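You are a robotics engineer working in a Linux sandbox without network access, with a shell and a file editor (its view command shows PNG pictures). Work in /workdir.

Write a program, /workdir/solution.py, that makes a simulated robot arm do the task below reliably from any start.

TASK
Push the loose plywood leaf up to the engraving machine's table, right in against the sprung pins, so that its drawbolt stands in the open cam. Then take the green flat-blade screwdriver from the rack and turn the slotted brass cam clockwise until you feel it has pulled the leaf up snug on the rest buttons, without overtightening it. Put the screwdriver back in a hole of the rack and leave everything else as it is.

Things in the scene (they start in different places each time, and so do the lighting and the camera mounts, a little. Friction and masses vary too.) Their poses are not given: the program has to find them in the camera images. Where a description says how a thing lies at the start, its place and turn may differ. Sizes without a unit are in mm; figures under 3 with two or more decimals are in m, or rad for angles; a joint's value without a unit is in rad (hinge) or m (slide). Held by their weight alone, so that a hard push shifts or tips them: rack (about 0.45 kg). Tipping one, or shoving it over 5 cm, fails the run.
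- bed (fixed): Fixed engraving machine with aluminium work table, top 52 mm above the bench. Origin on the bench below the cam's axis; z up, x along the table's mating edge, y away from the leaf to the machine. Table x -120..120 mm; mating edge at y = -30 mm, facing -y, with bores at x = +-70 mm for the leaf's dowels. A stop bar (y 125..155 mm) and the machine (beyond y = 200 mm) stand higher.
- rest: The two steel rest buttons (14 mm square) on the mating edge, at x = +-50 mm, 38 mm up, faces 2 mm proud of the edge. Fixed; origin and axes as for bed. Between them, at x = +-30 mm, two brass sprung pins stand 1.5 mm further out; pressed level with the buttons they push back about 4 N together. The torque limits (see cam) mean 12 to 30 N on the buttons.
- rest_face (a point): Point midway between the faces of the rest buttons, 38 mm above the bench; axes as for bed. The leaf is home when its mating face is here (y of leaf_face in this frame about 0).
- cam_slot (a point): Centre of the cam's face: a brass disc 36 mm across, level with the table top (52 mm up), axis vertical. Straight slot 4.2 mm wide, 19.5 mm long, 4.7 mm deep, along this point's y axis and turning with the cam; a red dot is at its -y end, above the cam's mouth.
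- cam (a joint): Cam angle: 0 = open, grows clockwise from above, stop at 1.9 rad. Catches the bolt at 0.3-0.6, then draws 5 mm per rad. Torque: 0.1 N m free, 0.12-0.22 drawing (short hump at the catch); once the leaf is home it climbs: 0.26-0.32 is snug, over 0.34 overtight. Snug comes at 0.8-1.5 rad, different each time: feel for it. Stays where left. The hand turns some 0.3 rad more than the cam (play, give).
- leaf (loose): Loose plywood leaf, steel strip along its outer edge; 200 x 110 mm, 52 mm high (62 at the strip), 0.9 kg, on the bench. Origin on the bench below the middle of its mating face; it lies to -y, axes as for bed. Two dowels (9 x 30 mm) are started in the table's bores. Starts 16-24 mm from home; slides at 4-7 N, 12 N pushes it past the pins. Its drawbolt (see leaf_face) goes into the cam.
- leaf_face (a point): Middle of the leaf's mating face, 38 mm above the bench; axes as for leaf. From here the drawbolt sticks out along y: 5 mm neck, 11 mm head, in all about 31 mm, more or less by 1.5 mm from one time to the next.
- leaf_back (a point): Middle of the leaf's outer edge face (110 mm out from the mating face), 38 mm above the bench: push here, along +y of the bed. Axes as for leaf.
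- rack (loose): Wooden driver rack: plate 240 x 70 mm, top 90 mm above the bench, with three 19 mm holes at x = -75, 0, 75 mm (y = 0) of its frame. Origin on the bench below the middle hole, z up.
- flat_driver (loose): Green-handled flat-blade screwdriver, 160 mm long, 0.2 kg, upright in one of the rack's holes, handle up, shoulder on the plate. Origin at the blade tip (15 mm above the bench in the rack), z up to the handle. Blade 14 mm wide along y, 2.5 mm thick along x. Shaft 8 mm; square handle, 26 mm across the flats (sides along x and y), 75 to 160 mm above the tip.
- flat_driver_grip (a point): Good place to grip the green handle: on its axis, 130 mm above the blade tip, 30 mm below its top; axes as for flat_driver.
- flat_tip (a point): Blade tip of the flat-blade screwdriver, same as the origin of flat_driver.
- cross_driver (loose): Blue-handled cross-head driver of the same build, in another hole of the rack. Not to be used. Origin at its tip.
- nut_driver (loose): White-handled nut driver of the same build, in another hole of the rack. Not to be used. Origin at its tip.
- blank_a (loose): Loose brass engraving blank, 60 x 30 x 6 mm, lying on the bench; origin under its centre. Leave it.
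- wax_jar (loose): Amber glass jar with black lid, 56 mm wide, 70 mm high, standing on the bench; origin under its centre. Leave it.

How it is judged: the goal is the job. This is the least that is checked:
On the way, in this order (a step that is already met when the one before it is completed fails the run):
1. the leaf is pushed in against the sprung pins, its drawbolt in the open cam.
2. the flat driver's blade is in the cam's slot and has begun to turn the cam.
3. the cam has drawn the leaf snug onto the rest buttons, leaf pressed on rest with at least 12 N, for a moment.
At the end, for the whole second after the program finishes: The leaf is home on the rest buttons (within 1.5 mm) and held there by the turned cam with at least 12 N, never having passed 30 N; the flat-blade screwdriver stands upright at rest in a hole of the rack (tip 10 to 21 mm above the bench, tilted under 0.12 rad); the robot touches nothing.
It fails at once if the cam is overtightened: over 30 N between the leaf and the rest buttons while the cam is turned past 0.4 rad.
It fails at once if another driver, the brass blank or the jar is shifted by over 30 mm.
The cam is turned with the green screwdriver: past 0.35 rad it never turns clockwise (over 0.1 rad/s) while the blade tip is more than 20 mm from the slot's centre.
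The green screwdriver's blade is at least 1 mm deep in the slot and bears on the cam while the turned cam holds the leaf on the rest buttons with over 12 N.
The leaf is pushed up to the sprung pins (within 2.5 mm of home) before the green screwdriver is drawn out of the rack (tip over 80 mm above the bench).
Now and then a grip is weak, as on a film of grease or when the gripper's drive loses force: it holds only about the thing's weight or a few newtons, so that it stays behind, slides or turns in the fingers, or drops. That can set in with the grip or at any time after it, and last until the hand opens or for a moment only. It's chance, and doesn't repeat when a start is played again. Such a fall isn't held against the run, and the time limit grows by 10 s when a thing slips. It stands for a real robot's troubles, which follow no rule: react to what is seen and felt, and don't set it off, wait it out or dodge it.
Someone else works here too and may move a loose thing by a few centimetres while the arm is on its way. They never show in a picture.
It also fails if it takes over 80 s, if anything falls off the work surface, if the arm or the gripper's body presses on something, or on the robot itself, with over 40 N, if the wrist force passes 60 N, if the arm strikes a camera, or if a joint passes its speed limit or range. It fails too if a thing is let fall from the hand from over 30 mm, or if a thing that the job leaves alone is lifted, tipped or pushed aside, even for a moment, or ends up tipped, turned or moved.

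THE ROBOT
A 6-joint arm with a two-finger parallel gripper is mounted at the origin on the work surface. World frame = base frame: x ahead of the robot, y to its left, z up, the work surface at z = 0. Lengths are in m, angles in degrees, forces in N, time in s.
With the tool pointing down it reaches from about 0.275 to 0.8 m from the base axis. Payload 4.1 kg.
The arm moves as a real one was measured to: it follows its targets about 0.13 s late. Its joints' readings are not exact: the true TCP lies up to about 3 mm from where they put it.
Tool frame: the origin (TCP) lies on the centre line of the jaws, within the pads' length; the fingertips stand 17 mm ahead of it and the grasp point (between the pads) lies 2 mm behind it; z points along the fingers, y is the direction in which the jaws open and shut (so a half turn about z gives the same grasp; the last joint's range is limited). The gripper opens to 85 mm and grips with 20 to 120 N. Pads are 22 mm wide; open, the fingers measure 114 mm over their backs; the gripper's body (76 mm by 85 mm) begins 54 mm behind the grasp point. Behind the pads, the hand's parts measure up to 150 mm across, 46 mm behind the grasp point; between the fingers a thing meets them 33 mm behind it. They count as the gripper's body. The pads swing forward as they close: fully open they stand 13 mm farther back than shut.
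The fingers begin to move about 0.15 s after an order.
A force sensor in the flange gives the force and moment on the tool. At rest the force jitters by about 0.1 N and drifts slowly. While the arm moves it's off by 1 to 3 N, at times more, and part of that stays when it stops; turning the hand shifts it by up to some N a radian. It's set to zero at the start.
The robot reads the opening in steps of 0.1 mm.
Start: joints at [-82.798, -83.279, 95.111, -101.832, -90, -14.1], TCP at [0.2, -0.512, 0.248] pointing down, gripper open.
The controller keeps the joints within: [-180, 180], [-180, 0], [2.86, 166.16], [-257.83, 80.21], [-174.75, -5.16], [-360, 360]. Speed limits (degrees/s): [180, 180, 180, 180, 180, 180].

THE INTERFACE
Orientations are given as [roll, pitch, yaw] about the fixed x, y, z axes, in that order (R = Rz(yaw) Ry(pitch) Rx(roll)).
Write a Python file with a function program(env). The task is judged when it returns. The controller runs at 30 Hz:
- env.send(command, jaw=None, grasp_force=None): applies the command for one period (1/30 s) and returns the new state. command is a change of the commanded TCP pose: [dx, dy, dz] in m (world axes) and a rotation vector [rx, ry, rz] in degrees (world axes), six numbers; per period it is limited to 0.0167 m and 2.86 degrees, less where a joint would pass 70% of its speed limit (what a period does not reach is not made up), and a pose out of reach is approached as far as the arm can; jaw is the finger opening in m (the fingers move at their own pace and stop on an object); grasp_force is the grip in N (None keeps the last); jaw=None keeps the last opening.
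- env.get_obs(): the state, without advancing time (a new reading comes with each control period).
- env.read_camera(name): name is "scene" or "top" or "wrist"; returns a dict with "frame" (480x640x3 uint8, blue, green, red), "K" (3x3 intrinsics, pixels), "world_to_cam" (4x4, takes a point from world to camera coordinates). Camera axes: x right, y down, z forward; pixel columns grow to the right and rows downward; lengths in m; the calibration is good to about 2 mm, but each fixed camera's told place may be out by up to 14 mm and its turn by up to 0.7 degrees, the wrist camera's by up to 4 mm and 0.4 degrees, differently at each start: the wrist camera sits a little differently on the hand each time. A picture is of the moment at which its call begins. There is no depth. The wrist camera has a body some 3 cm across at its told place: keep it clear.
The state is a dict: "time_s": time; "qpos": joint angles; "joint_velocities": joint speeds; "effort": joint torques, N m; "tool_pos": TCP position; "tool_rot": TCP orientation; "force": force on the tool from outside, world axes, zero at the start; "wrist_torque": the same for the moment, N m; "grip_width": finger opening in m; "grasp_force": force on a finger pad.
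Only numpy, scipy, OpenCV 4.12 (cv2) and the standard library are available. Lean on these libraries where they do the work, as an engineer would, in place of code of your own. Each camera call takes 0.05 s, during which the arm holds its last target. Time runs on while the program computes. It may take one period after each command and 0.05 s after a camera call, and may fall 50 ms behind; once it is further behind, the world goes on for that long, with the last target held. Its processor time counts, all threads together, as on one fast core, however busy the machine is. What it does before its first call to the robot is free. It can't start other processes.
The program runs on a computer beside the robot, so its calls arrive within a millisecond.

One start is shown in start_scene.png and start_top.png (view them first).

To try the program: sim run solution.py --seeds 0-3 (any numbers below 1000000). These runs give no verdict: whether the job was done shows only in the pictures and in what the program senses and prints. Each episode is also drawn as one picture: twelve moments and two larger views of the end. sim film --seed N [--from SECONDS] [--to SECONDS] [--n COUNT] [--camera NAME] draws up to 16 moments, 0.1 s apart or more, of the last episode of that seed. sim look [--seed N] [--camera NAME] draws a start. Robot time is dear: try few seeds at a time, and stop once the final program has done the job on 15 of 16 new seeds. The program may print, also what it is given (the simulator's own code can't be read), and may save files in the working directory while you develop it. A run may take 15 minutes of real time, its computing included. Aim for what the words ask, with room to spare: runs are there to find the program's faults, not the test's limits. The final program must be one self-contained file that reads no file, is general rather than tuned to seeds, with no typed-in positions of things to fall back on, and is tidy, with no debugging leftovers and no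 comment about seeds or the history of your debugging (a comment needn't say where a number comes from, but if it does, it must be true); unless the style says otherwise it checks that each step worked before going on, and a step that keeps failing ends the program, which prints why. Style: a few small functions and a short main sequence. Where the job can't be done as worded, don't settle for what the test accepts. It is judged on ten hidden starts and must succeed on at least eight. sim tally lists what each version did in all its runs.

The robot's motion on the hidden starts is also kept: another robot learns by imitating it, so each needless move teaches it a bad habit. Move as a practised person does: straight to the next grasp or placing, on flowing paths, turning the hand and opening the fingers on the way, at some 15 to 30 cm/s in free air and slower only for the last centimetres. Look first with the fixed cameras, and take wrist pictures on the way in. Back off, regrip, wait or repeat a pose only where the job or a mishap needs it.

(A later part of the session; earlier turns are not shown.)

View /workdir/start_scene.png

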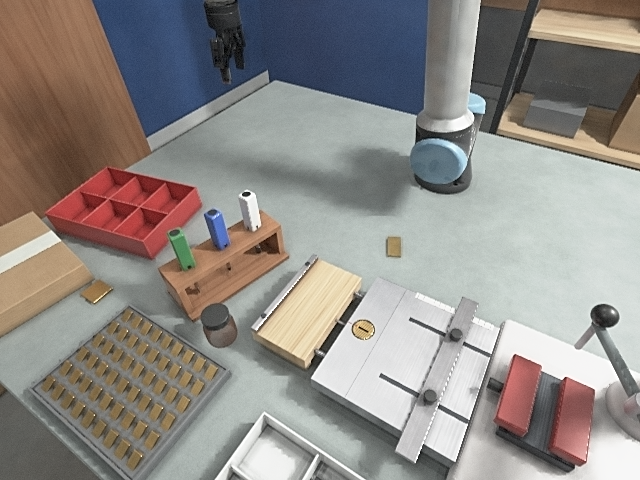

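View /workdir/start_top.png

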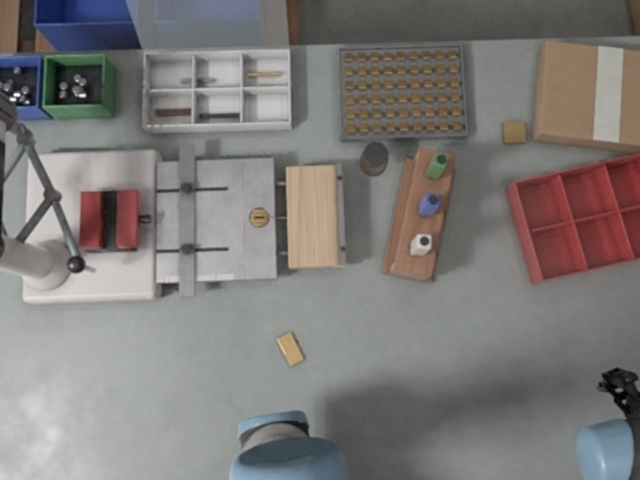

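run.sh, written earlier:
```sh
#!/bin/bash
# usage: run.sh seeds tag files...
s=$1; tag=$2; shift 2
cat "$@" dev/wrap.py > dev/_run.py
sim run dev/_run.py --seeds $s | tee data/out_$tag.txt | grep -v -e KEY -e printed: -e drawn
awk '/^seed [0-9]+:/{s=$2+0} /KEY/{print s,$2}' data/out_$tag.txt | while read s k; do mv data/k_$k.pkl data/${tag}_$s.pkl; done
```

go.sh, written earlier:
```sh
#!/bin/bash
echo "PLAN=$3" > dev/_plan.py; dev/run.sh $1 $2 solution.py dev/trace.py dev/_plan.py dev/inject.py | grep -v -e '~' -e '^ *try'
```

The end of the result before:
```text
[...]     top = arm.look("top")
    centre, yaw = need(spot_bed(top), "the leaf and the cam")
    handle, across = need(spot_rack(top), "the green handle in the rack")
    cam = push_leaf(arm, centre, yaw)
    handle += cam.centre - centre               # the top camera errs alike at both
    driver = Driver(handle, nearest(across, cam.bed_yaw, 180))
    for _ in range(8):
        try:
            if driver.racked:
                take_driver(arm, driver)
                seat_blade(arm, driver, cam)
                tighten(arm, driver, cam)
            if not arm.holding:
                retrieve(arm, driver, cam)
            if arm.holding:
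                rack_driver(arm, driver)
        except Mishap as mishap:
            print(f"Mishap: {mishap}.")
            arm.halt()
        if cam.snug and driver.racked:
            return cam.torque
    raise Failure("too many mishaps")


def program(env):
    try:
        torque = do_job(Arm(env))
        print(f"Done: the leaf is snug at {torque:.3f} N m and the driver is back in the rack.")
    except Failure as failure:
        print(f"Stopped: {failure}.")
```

```bash
cd /workdir && dev/go.sh 25 j "[('t>1.5',12,.03)]" | tail -30; grep -E "Done|Stopped|Mishap" data/out_j.txt; python3 -m pyflakes solution.py 2>&1 | head
```

```text
      find_handle (array([ 0.5893, -0.162 ]), np.float64(109.3613498056593))
      find_handle (array([ 0.5894, -0.162 ]), np.float64(109.41439669029282))
      find_blade (0.46, array([-0.0024,  0.004 ,  0.134 ]), 90)
      find_blade (0.94, array([ 0.0002, -0.0008,  0.134 ]), 90)
    Mishap: the blade is crosswise in the hand.
      find_blade (0.25, array([-0.0004, -0.0048,  0.134 ]), 90)
      find_hole [ 0.5914 -0.161 ]
      find_blade (0.75, array([-0.003,  0.   ,  0.134]), 90)
      find_hole [ 0.5914 -0.1625]
      lower_tip (False, np.float64(0.0853))
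      lower_tip (True, np.float64(0.0152))
      find_handle (array([ 0.592 , -0.1632]), np.float64(123.03954830927353))
      find_handle (array([ 0.5917, -0.163 ]), np.float64(123.78085827646228))
      find_handle (array([ 0.5917, -0.1628]), np.float64(123.81113500674383))
      find_blade (0.4, array([-0.005,  0.004,  0.134]), 0)
      find_blade (0.94, array([ 0.0004, -0.0008,  0.134 ]), 0)
      find_slot (array([0.4734, 0.1032]), np.float32(87.18294))
      find_side_error -0.00046990744886283783
      lower_tip (True, np.float64(0.047))
      turn_until_snug (True, 68, np.float64(0.282))
      find_blade (0.51, array([ 0.0054, -0.003 ,  0.134 ]), 0)
      find_blade (0.92, array([ 0.0004, -0.0008,  0.134 ]), 0)
      find_hole [ 0.5922 -0.1613]
      find_blade (0.85, array([-0.0034,  0.0004,  0.134 ]), 0)
      find_hole [ 0.5912 -0.1623]
      lower_tip (False, np.float64(0.0853))
      lower_tip (True, np.float64(0.0152))
      find_handle (array([ 0.5914, -0.163 ]), np.float64(207.87079707735373))
    Done: the leaf is snug at 0.282 N m and the driver is back in the rack.
1 run
    Mishap: the handle is no longer between the pads.
    Mishap: the driver fell out of the fingers.
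    Mishap: the driver fell out of the fingers.
    Mishap: the blade is crosswise in the hand.
    Done: the leaf is snug at 0.282 N m and the driver is back in the rack.
```

```bash
cd /workdir && head -12 data/out_j.txt; grep -nE "seed|time|force|Mishap|png" data/out_j.txt | head -20; sim run solution.py --seeds 300-307
```

```text
seed 25: ran (85.52 s)
  peaks (forces smoothed over 0.04 s; joint_speed as a share of its limit): {'wrist_N': 16.41, 'joint_speed': 0.56}
  printed:
    INJECT t>1.5 12 0.03
      find_gap 0.0009000000000000223
      find_handle (array([ 0.5912, -0.1631]), np.float64(107.62899090967773))
      find_handle (array([ 0.5908, -0.1634]), np.float64(108.66375487019837))
      find_blade (0.47, array([-0.0002,  0.004 ,  0.134 ]), 90)
    inject at 10.4667
      find_slip [ 0.2042 -3.3773]
    Mishap: the handle is no longer between the pads.
    Mishap: the driver fell out of the fingers.
1:seed 25: ran (85.52 s)
2:  peaks (forces smoothed over 0.04 s; joint_speed as a share of its limit): {'wrist_N': 16.41, 'joint_speed': 0.56}
11:    Mishap: the handle is no longer between the pads.
12:    Mishap: the driver fell out of the fingers.
14:    Mishap: the driver fell out of the fingers.
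25:    Mishap: the blade is crosswise in the hand.
51:seed 25 drawn, picture: /workdir/pics/film_80_25.png
seed 300: ran (23.63 s)
  peaks (forces smoothed over 0.04 s; joint_speed as a share of its limit): {'wrist_N': 16.97, 'joint_speed': 0.31}
  printed:
    Done: the leaf is snug at 0.295 N m and the driver is back in the rack.
seed 301: ran (24.9 s)
  peaks (forces smoothed over 0.04 s; joint_speed as a share of its limit): {'wrist_N': 15.32, 'joint_speed': 0.3}
  printed:
    Done: the leaf is snug at 0.283 N m and the driver is back in the rack.
seed 302: ran (25.9 s)
  peaks (forces smoothed over 0.04 s; joint_speed as a share of its limit): {'wrist_N': 15.8, 'joint_speed': 0.26}
  printed:
    Done: the leaf is snug at 0.292 N m and the driver is back in the rack.
seed 303: ran (23.7 s)
  peaks (forces smoothed over 0.04 s; joint_speed as a share of its limit): {'wrist_N': 15.75, 'joint_speed': 0.3}
  printed:
    Done: the leaf is snug at 0.292 N m and the driver is back in the rack.
seed 304: ran (23.37 s)
  peaks (forces smoothed over 0.04 s; joint_speed as a share of its limit): {'wrist_N': 15.4, 'joint_speed': 0.27}
  printed:
    Done: the leaf is snug at 0.297 N m and the driver is back in the rack.
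seed 305: ran (26.17 s)
  peaks (forces smoothed over 0.04 s; joint_speed as a share of its limit): {'wrist_N': 17.7, 'joint_speed': 0.25}
  printed:
    Done: the leaf is snug at 0.290 N m and the driver is back in the rack.
seed 306: ran (23.9 s)
  peaks (forces smoothed over 0.04 s; joint_speed as a share of its limit): {'wrist_N': 17.12, 'joint_speed': 0.29}
  printed:
    Done: the leaf is snug at 0.297 N m and the driver is back in the rack.
seed 307: ran (48.32 s)
  peaks (forces smoothed over 0.04 s; joint_speed as a share of its limit): {'wrist_N': 34.32, 'joint_speed': 0.46}
  printed:
    The grip is weak: taking a fresh one.
    The blade missed the slot: looking again.
    The blade missed the slot: looking again.
    The blade missed the slot: looking again.
    The blade missed the slot: looking again.
    Mishap: the blade does not enter the slot.
    Done: the leaf is snug at 0.297 N m and the driver is back in the rack.
seed 300 drawn, picture: /workdir/pics/film_88_300.png
seed 301 drawn, picture: /workdir/pics/film_88_301.png
seed 302 drawn, picture: /workdir/pics/film_88_302.png
seed 303 drawn, picture: /workdir/pics/film_88_303.png
seed 304 drawn, picture: /workdir/pics/film_88_304.png
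seed 305 drawn, picture: /workdir/pics/film_88_305.png
seed 306 drawn, picture: /workdir/pics/film_88_306.png
seed 307 drawn, picture: /workdir/pics/film_88_307.png
8 run
```

View /workdir/pics/film_88_307.png

```bash
cd /workdir && sim film --seed 307 --from 9 --to 24 --n 16 --camera wrist; sim film --seed 307 --from 9 --to 24 --n 16 --camera scene
```

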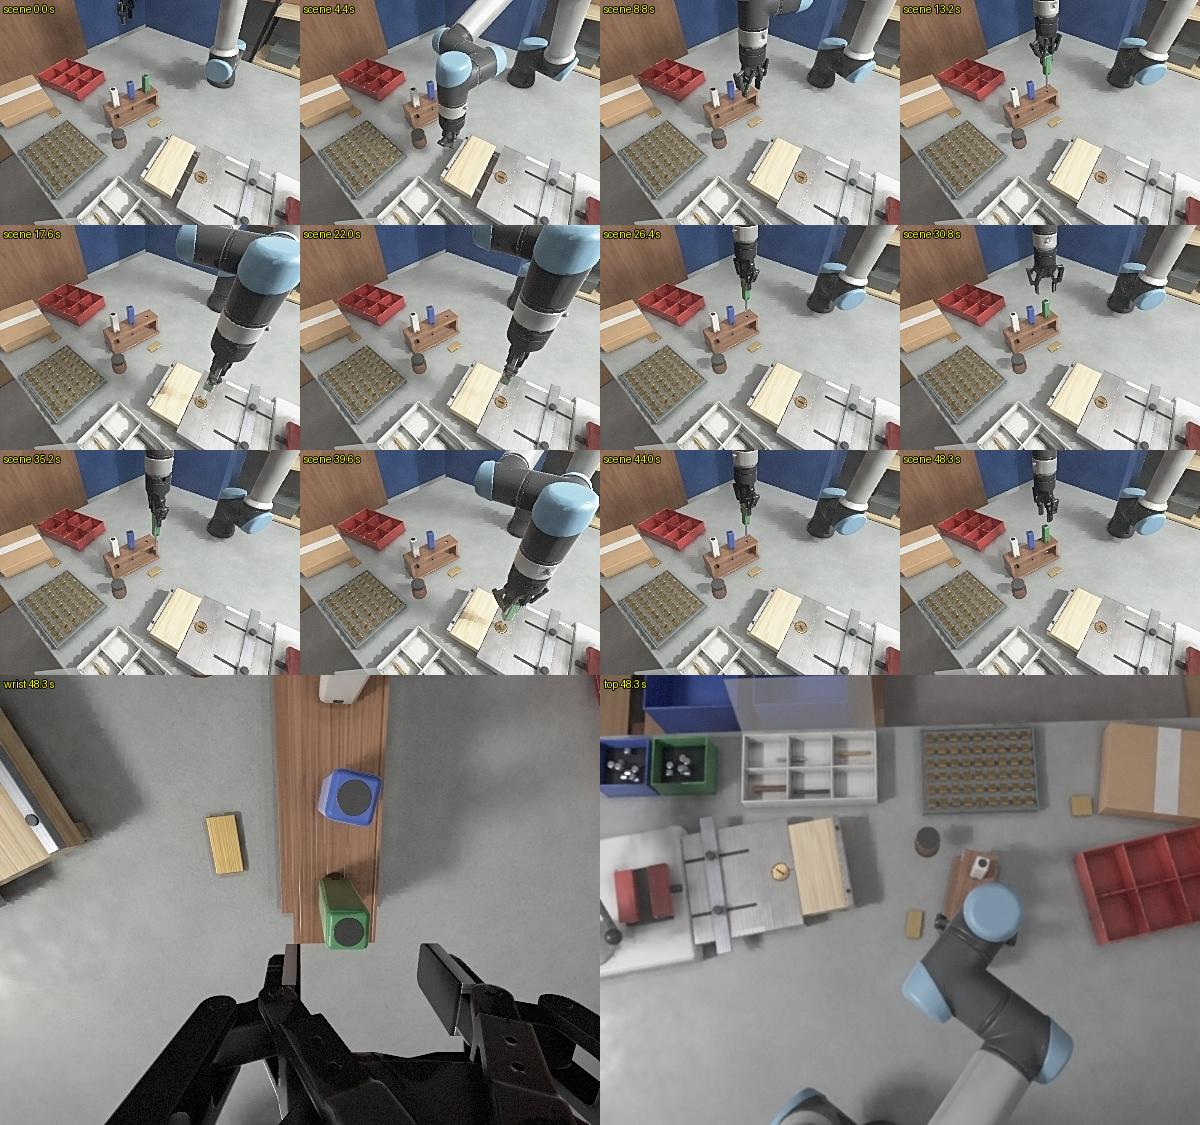

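```text
picture: /workdir/pics/part_2_307.png
picture: /workdir/pics/part_3_307.png
```

View /workdir/pics/part_2_307.png

View /workdir/pics/part_3_307.png

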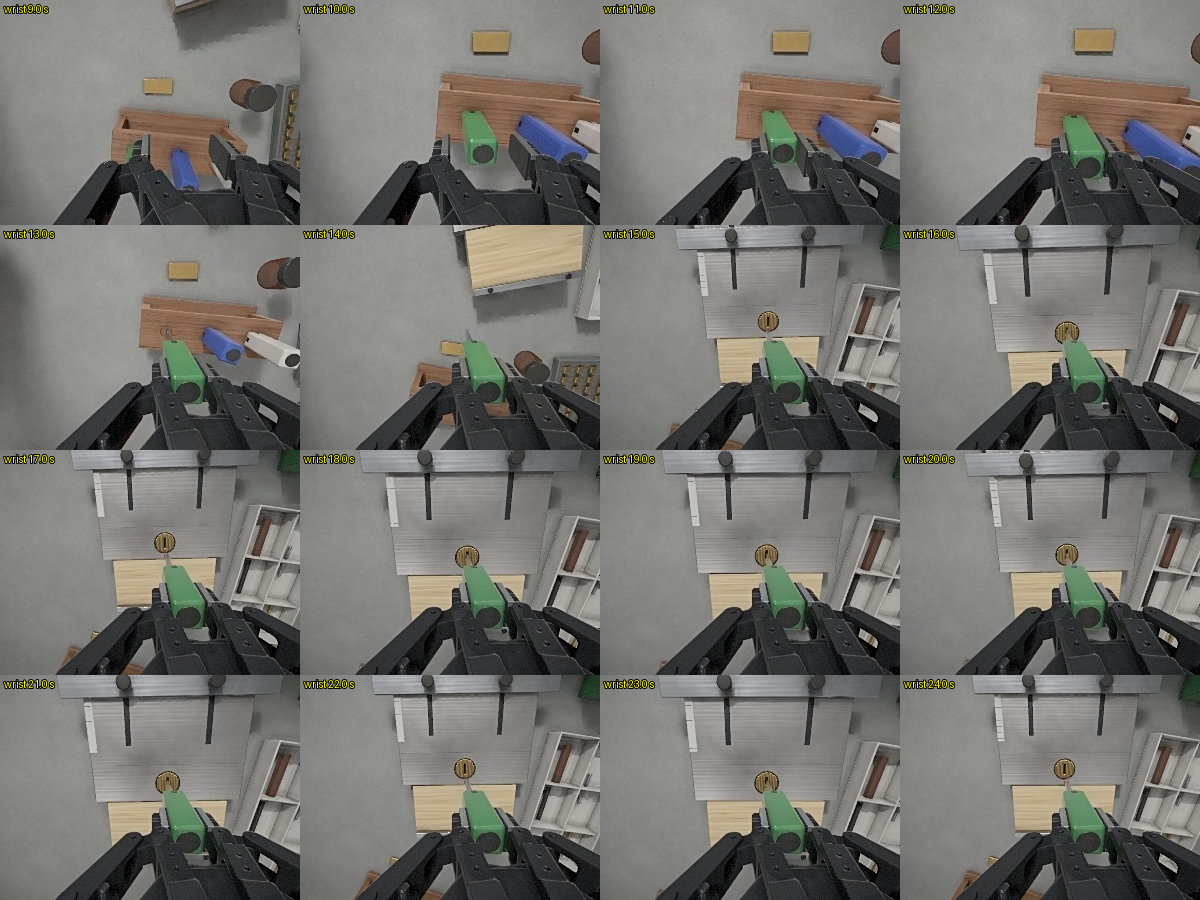

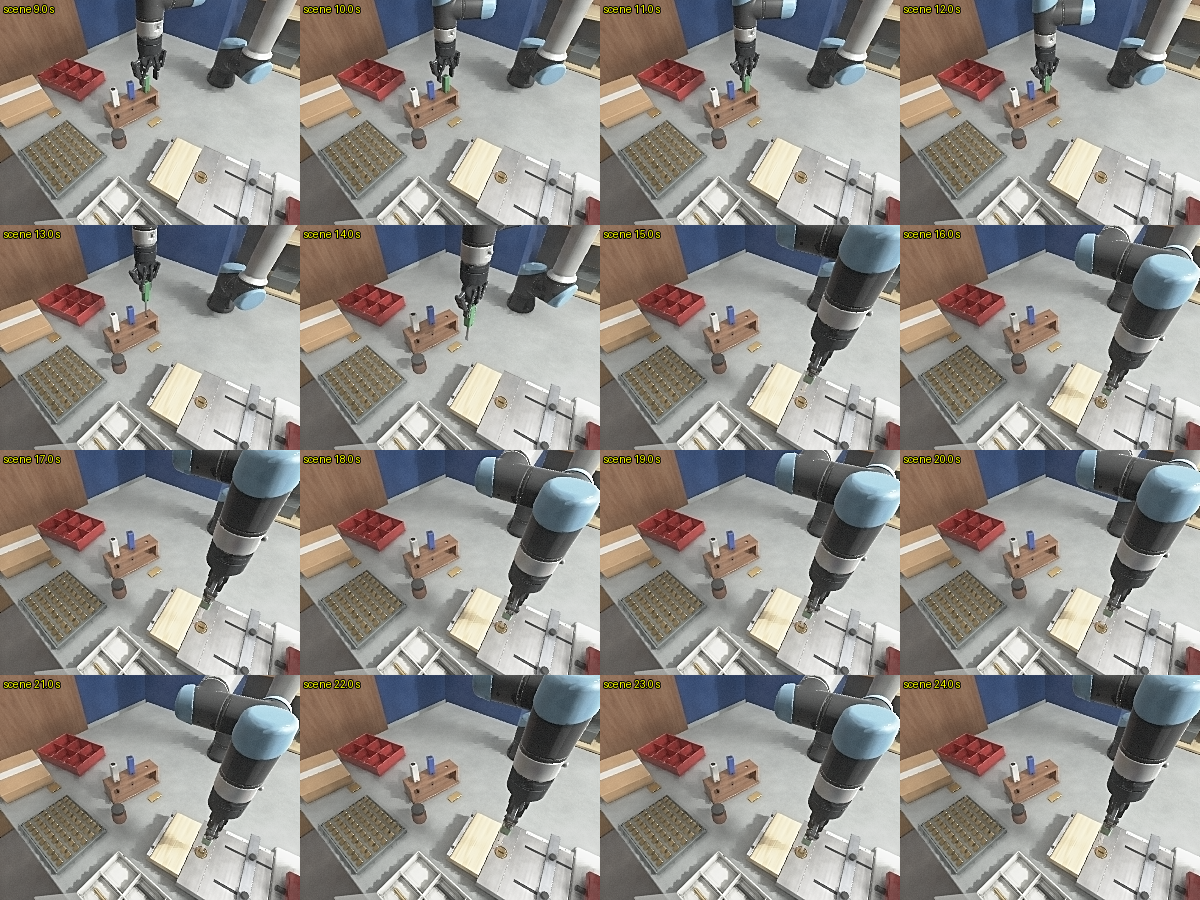

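```bash
cd /workdir && sim film --seed 307 --from 10 --to 13 --n 16 --camera wrist; sim film --seed 307 --from 15.4 --to 16.6 --n 4 --camera wrist;  sim film --seed 307 --from 35.5 --to 38.5 --n 16 --camera wrist; cat dev/trace.py dev/run.sh
```

```text
picture: /workdir/pics/part_4_307.png
picture: /workdir/pics/part_5_307.png
picture: /workdir/pics/part_6_307.png

def _trace(name, fmt=None):
    f=globals()[name]
    def g(*a,**k):
        r=f(*a,**k); print(' ',name,fmt(r,*a) if fmt else r); return r
    globals()[name]=g
for _n in ('find_gap','find_handle','find_slot','find_hole','find_slip','find_side_error'): _trace(_n)
_trace('find_blade',lambda r,*a:(round(r[0],2),r[1],r[2]))
_trace('lower_tip',lambda r,arm,d,*a:(r,round(tip_height(arm,d),4)))
_trace('turn_until_snug',lambda r,arm,d,c:(r,round(c.bed_yaw-arm.goal[3]),arm.load(6)[5].round(3)))
#!/bin/bash
# usage: run.sh seeds tag files...
s=$1; tag=$2; shift 2
cat "$@" dev/wrap.py > dev/_run.py
sim run dev/_run.py --seeds $s | tee data/out_$tag.txt | grep -v -e KEY -e printed: -e drawn
awk '/^seed [0-9]+:/{s=$2+0} /KEY/{print s,$2}' data/out_$tag.txt | while read s k; do mv data/k_$k.pkl data/${tag}_$s.pkl; done
```

View /workdir/pics/part_4_307.png

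View /workdir/pics/part_5_307.png

View /workdir/pics/part_6_307.png

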